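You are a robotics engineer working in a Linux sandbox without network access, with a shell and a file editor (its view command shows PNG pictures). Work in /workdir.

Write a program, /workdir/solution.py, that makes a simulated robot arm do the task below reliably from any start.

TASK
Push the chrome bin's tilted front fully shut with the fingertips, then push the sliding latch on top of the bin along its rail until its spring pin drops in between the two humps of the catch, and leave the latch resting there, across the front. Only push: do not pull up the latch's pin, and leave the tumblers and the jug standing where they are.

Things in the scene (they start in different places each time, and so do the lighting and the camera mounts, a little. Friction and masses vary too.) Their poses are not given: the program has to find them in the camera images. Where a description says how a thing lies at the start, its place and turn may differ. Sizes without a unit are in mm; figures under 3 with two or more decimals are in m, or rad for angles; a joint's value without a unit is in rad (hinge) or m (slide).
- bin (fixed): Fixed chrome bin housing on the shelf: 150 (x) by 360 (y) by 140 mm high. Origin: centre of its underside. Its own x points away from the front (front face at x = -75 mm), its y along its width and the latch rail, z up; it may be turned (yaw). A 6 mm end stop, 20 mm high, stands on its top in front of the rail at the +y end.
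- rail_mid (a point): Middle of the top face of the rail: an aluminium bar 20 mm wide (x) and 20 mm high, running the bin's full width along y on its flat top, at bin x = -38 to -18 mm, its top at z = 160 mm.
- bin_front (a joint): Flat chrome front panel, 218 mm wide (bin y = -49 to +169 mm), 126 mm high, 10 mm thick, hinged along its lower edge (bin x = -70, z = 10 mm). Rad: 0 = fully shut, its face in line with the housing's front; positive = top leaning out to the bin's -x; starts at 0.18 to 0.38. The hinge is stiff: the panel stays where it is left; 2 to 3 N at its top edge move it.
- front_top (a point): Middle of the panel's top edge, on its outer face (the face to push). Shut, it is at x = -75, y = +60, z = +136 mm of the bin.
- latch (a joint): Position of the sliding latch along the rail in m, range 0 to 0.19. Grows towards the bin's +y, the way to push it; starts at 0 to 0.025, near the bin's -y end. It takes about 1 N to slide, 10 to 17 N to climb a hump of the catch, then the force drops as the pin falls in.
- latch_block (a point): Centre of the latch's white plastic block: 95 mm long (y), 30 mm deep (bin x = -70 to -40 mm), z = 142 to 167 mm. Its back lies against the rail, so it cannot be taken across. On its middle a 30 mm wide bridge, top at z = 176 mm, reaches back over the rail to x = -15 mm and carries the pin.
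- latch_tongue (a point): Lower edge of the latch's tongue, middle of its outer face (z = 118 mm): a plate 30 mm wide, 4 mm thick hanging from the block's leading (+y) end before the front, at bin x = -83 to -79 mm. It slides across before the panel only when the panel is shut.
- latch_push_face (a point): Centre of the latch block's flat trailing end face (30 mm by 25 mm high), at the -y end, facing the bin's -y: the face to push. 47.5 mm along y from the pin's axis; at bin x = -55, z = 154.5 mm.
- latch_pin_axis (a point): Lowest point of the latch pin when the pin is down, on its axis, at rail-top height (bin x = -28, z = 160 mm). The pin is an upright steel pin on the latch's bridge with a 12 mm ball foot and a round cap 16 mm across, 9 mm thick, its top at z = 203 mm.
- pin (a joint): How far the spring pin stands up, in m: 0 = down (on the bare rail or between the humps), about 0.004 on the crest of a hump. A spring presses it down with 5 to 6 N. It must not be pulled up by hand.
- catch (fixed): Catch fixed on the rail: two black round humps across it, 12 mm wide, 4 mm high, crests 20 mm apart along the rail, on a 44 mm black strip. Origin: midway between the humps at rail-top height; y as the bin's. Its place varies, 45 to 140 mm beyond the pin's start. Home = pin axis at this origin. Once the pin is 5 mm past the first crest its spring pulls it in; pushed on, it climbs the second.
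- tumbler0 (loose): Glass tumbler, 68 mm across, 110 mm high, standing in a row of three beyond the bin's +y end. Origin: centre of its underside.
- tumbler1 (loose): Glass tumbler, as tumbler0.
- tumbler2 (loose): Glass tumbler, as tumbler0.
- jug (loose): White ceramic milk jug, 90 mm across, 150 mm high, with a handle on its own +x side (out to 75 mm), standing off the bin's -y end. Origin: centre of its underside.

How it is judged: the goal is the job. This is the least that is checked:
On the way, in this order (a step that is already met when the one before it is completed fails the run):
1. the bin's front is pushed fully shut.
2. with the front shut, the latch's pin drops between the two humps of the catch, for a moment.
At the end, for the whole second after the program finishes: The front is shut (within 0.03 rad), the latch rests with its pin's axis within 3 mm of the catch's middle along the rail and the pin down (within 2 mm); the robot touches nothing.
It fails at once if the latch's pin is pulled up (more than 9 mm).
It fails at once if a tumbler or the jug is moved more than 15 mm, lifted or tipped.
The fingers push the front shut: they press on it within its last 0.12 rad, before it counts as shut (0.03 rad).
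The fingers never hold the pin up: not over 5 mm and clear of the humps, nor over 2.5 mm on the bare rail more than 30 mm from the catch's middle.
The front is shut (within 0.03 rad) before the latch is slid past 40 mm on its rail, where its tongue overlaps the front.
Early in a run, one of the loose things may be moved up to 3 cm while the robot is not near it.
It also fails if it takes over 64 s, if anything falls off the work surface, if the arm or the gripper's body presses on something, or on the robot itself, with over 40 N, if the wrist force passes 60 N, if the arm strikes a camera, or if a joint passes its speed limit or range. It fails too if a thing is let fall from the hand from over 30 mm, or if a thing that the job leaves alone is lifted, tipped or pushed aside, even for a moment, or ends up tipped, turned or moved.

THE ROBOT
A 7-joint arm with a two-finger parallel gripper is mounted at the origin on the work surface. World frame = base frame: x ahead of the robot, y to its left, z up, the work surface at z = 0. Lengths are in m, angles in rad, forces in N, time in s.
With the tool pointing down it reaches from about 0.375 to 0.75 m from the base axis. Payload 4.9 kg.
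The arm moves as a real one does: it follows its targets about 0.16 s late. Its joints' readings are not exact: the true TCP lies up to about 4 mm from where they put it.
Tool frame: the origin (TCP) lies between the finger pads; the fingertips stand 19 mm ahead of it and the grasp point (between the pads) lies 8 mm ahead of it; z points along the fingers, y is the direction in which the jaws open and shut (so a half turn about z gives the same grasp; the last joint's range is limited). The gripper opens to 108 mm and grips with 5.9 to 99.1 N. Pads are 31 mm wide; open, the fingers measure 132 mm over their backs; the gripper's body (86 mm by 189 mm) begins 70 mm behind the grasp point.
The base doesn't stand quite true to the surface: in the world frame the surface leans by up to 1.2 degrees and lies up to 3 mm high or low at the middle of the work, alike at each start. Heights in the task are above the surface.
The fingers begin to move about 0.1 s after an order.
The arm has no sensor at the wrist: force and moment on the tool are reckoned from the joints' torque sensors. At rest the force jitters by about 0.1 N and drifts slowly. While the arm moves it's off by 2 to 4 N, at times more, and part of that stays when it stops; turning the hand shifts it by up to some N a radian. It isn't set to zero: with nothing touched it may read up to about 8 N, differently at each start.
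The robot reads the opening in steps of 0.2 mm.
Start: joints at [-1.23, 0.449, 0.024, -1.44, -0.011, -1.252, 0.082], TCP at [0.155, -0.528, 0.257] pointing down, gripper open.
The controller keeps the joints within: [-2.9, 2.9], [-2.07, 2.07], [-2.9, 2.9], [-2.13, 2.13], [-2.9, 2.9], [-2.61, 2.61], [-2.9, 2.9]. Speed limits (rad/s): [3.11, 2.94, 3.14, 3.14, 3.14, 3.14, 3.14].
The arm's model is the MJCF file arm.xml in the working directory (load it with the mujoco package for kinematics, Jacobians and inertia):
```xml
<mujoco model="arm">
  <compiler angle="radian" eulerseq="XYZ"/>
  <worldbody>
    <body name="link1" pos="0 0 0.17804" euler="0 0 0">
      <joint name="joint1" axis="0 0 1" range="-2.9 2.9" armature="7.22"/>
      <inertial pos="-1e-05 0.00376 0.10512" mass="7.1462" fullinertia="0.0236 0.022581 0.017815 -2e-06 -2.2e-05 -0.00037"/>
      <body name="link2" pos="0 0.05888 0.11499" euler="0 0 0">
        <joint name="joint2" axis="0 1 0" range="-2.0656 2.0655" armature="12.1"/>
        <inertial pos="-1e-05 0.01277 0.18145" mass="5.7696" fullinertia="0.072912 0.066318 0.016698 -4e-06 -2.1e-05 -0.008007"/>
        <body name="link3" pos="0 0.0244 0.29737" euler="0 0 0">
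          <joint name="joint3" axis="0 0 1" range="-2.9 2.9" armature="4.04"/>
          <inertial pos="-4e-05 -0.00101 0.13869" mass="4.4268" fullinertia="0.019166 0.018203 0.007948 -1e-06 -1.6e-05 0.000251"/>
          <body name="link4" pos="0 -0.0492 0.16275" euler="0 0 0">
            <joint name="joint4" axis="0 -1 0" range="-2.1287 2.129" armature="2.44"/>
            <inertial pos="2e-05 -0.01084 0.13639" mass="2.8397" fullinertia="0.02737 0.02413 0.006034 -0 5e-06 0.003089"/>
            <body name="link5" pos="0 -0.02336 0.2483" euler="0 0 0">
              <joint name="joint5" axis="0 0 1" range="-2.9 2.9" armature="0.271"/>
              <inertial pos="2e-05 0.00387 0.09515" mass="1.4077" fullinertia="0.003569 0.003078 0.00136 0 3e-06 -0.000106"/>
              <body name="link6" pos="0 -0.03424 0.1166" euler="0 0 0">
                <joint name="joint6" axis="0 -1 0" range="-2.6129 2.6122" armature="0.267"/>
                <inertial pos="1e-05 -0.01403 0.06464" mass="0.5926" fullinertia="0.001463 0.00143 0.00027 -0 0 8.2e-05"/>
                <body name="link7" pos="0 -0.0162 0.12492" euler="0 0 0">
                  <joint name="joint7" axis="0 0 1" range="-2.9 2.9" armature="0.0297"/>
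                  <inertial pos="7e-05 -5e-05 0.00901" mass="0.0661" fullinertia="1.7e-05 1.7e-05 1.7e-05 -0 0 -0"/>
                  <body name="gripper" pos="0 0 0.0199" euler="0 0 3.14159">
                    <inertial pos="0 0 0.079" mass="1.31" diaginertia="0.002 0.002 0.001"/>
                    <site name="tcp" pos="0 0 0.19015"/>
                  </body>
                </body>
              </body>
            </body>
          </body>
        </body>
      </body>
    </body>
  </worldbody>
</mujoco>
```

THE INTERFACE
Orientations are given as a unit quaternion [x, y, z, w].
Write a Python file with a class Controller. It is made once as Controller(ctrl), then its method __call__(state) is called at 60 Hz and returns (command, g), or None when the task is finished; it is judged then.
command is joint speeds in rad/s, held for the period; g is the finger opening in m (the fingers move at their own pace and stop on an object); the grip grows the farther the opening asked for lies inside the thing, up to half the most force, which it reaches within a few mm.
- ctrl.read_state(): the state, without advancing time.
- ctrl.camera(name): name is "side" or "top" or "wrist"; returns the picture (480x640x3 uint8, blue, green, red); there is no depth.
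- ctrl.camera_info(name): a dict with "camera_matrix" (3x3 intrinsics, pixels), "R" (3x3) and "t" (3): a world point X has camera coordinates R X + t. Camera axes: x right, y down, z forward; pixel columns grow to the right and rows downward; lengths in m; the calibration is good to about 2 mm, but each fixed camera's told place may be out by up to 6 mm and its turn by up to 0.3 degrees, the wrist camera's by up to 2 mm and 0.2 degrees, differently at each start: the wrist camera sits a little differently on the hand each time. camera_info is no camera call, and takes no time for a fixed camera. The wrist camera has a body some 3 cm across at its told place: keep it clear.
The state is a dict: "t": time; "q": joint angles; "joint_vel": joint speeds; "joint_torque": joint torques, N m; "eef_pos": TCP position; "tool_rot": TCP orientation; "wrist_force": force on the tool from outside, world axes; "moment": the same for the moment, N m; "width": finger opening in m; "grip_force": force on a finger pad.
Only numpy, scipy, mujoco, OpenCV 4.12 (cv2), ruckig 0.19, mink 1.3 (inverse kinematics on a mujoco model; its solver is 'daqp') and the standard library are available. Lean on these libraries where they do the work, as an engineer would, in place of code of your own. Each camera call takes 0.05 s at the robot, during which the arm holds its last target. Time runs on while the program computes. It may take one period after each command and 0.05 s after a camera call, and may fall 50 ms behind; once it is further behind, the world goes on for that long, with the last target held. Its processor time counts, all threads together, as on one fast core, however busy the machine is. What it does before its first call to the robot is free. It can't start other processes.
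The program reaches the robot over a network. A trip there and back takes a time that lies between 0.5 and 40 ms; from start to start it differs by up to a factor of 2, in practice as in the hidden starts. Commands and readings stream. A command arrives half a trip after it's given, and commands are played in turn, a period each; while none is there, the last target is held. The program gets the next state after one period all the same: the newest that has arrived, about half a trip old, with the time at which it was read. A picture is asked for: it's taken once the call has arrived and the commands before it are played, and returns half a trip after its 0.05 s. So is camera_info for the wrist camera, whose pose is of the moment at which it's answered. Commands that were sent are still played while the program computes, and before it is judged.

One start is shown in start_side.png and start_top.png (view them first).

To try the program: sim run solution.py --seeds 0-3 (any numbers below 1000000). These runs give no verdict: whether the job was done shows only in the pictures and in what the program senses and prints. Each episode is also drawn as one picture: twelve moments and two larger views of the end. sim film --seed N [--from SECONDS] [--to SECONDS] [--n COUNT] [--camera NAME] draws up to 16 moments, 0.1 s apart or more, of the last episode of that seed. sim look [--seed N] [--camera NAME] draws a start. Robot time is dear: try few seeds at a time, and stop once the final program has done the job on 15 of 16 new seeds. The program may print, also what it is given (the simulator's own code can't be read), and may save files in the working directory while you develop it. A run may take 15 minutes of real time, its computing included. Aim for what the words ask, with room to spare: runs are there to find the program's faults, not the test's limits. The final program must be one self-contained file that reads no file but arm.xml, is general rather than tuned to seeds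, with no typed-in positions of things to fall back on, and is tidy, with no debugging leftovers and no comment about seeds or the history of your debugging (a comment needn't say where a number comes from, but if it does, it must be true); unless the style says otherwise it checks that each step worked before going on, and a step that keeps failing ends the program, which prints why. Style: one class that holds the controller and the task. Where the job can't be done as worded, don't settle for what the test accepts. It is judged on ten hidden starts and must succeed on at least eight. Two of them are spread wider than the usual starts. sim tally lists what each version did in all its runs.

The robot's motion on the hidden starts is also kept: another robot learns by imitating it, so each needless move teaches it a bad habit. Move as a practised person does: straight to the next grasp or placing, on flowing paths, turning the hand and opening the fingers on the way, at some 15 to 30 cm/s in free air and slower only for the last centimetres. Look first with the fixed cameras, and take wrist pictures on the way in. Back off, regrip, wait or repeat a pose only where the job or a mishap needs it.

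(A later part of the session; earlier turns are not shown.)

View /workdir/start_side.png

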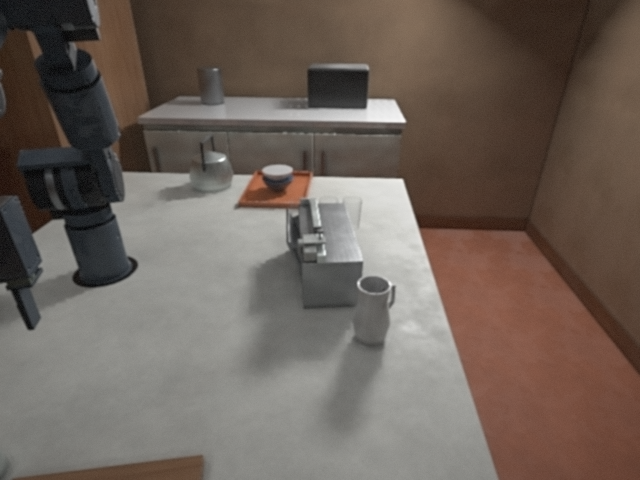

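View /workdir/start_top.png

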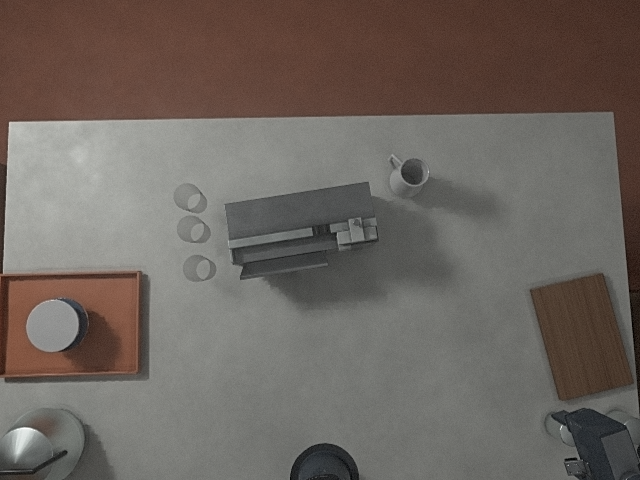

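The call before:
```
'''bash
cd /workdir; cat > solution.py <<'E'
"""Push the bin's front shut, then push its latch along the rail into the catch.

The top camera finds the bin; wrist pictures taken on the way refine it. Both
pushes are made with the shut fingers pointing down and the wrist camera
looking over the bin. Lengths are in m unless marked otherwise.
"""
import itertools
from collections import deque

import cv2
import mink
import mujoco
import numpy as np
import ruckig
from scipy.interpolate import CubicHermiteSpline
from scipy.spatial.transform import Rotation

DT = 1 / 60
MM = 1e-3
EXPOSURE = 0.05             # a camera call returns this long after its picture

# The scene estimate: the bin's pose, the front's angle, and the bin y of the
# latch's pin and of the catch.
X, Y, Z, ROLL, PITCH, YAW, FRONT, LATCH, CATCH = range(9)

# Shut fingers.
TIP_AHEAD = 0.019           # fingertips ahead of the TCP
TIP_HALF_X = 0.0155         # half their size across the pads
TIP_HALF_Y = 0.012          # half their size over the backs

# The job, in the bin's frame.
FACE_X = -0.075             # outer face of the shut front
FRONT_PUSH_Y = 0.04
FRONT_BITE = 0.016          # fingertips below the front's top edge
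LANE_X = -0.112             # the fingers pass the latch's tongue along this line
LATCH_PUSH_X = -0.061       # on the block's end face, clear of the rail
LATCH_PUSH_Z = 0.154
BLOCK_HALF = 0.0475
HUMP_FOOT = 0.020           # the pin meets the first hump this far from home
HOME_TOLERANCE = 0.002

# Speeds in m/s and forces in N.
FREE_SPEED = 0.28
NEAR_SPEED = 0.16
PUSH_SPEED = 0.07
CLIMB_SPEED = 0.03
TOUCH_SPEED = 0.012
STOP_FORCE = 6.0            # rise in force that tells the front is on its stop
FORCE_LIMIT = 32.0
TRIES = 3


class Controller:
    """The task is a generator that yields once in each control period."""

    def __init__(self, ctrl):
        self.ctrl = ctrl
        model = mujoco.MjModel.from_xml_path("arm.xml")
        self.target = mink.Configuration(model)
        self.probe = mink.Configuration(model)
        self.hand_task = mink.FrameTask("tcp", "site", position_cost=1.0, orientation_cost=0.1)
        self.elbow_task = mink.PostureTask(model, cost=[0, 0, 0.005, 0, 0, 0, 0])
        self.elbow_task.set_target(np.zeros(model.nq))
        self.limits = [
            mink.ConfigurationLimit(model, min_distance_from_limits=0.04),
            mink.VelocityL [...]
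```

View /workdir/dev/a.png

View /workdir/dev/b.png

```text
top [ 642.6  141.    -0.     0.    -0.  -104.2  325.7 -105.7    6.1] [-1.5 -0.1 -0.   0.  -0.   0.5 45.7 -0.7  0.1] (57, np.float64(0.9649122807017544), [10, 4]) 0.02
3 [ 639.8  135.    -1.8    0.5    2.3  -97.9  335.  -103.7    9.4] (25, np.float64(0.96), [8, 2]) 0.153 [141.7 300.1  -5.5] 0.058
4 [ 640.7  134.6    1.5   -4.9    0.5  -95.9  327.1 -104.4    8.2] (38, np.float64(0.9473684210526315), [8, 4]) 0.161 [ 92.4 199.3  -6.4] 0.067
5 [ 641.2  134.1    2.8    1.4   -2.6  -99.2  327.2 -105.5    6.4] (47, np.float64(0.9148936170212766), [8, 4]) 0.222 [-0.2  0.2 -0.5] 0.058
6 [ 640.6  134.4    1.8    3.8    1.1  -99.7  326.5 -105.     6.9] (44, np.float64(0.8409090909090909), [9, 4]) 0.372 [  -1.4   54.6 -156.9] 0.067
7 None (15, np.float64(0.9333333333333333), [2, 0]) 0.303 [ 0.  -0.2 -0.7] 0.067
9 [ 639.8  131.4    1.9   -3.7    3.   -97.6  328.  -104.8    7.3] (44, np.float64(0.9318181818181818), [9, 4]) 0.194 [  34.2 -233.1    0.5] 0.067
10 [ 638.3  134.7    1.5    4.5    3.1 -100.6  329.1 -105.     7.8] (33, np.float64(1.0), [9, 4]) 0.159 [  30.7 -218.1   -0.3] 0.058
11 None (13, np.float64(1.0), [4, 0]) 0.158 [ 0.1  0.1 -0.8] 0.067
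14 [ 638.7  133.9    2.3    2.8    3.9  -95.7  327.6 -104.6    7.6] (39, np.float64(0.8717948717948718), [10, 4]) 0.205 [0.  1.6 0.9] 0.067
top [ 669.1   42.9   -0.2   -0.     0.1 -206.1  251.1 -106.9   -9.2] [ -1.6   1.   -0.2  -0.    0.1 -31.5 -28.9  -1.9  -0.2] (57, np.float64(0.9824561403508771), [10, 4]) 0.02
top [ 635.1   15.8   -0.1   -0.1   -0.1    3.2  359.1 -114.1  -30.1] [ 0.1  0.8 -0.1 -0.1 -0.1  3.2 79.1 -0.1 -3.1] (57, np.float64(0.9649122807017544), [10, 4]) 0.02
top [ 588.2  -46.2   -0.3   -0.     0.1 -209.1  289.4 -115.5  -32.4] [-1.6 -1.1 -0.3 -0.   0.1  0.3  9.4  1.5  0.6] (57, np.float64(0.9824561403508771), [10, 4]) 0.018
top [ 717.2  -30.6   -0.     0.     0.1  -96.4  323.4 -108.9  -34.1] [ -3.    0.3  -0.    0.    0.1 -26.6  43.4   2.1  -1.1] (56, np.float64(0.9821428571428571), [10, 4]) 0.019
top [ 544.6   -7.8    0.3    0.     0.1  -73.6  345.4 -117.3  -15.8] [-2.8 -1.   0.3  0.   0.1 -3.8 65.4  2.7  2.2] (56, np.float64(1.0), [10, 4]) 0.018
top [ 640.4   83.4    0.2    0.1    0.1 -155.4  207.3 -117.3    2.2] [ -1.1  -1.9   0.2   0.1   0.1 -15.7 -72.7   2.7   2.2] (58, np.float64(1.0), [10, 4]) 0.021
top [ 612.1  115.6    0.2    0.1   -0.1   89.3  201.3 -129.4  -35.6] [ -2.1   0.4   0.2   0.1  -0.1 -15.4 -78.7  -0.4   0.4] (59, np.float64(0.9661016949152542), [10, 4]) 0.021
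top [ 649.4  -10.    -0.3    0.     0.1  135.8  356.2 -106.5    4. ] [-2.9  1.  -0.3  0.   0.1 -3.8 76.2 -1.5 -2. ] (59, np.float64(0.9830508474576272), [10, 4]) 0.019
top [ 614.3   34.1   -0.3    0.     0.  -194.3  285.6 -121.9  -51.4] [ -0.    0.5  -0.3   0.    0.  -19.7   5.6  -1.9  -0.4] (57, np.float64(0.9824561403508771), [10, 4]) 0.019
top [ 647.2  -75.    -0.4    0.     0.1 -208.   252.6 -112.4    6.3] [ -0.6   0.7  -0.4   0.    0.1   1.4 -27.4   1.6   0.3] (57, np.float64(0.9649122807017544), [10, 4]) 0.02
top [ 550.9   45.5    0.2    0.    -0.  -156.7  204.1 -107.   -43.9] [ -1.9  -1.9   0.2   0.   -0.   17.9 -75.9   4.    1.1] (59, np.float64(0.9661016949152542), [10, 4]) 0.018
top [ 642.7  141.    -0.     0.    -0.1 -104.4  323.2 -105.7    6.1] [-1.4 -0.1 -0.   0.  -0.1  0.4 43.2 -0.7  0.1] (57, np.float64(0.9649122807017544), [10, 4]) 0.019
top [ 553.7  -96.8    0.2   -0.1   -0.1  132.1  315.1 -130.4  -23.2] [ 1.4  1.   0.2 -0.1 -0.1 -7.5 35.1  1.6 -2.2] (57, np.float64(1.0), [9, 4]) 0.021
top [ 662.6  -34.6   -0.1   -0.     0.1 -224.9  330.3 -110.1  -50.1] [  0.3   1.3  -0.1  -0.    0.1 -15.5  50.3   0.9  -2.1] (56, np.float64(0.9642857142857143), [10, 4]) 0.019
top [ 631.2   23.4    0.    -0.     0.1  -54.3  211.4 -119.5  -58.3] [ -1.6   1.2   0.   -0.    0.1 -19.4 -68.6   0.5  -4.3] (57, np.float64(0.9824561403508771), [10, 4]) 0.019
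top [ 595.6   41.9    0.3    0.     0.   -86.3  373.3 -109.4  -32.2] [ -0.5  -2.1   0.3   0.    0.  -16.5  93.3   1.6   0.8] (56, np.float64(0.9285714285714286), [10, 4]) 0.019
top [ 634.3   64.9   -0.3   -0.1   -0.1 -217.4  354.8 -124.6  -19.2] [-0.4 -0.2 -0.3 -0.1 -0.1 -8.  74.8  1.4 -1.2] (57, np.float64(0.9649122807017544), [10, 4]) 0.02
top [ 667.   198.1    0.1    0.1   -0.  -203.3  346.1 -117.3   -9.6] [-2.3 -0.7  0.1  0.1 -0.   6.1 66.1 -0.3  2.4] (57, np.float64(0.9473684210526315), [10, 4]) 0.019
top [ 686.2  -65.6   -0.2    0.1   -0.    -2.3  324.5 -114.4  -56.8] [ 0.2  0.4 -0.2  0.1 -0.  -2.3 44.5 -0.4 -2.8] (57, np.float64(0.9473684210526315), [10, 4]) 0.021
top [ 591.1  -10.8    0.2    0.     0.1 -174.2  254.6 -121.8    6.8] [ -0.1   0.3   0.2   0.    0.1   0.4 -25.4   1.2   0.8] (57, np.float64(0.9824561403508771), [10, 4]) 0.02
top [ 656.8  -16.4    0.2   -0.     0.    68.1  339.4 -126.5    5.7] [-0.7  2.2  0.2 -0.   0.  -1.7 59.4 -0.5 -3.3] (58, np.float64(0.9310344827586207), [10, 4]) 0.018
top [ 660.4  115.1   -0.3    0.     0.1 -201.9  368.9 -131.2   -1.7] [ -1.5   1.6  -0.3   0.    0.1 -27.3  88.9  -2.2  -1.7] (61, np.float64(0.9672131147540983), [10, 4]) 0.02
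top [ 567.1  -14.9    0.1   -0.    -0.1  -30.6  211.6 -112.5  -20.7] [ -1.4  -0.3   0.1  -0.   -0.1   4.3 -68.4   1.5   0.3] (57, np.float64(1.0), [10, 4]) 0.019
top [ 637.   -10.9   -0.3    0.     0.1  -39.6  276.1 -113.9  -47.3] [-0.6  0.1 -0.3  0.   0.1 -4.7 -3.9  0.1 -2.3] (59, np.float64(0.9661016949152542), [10, 4]) 0.019
```

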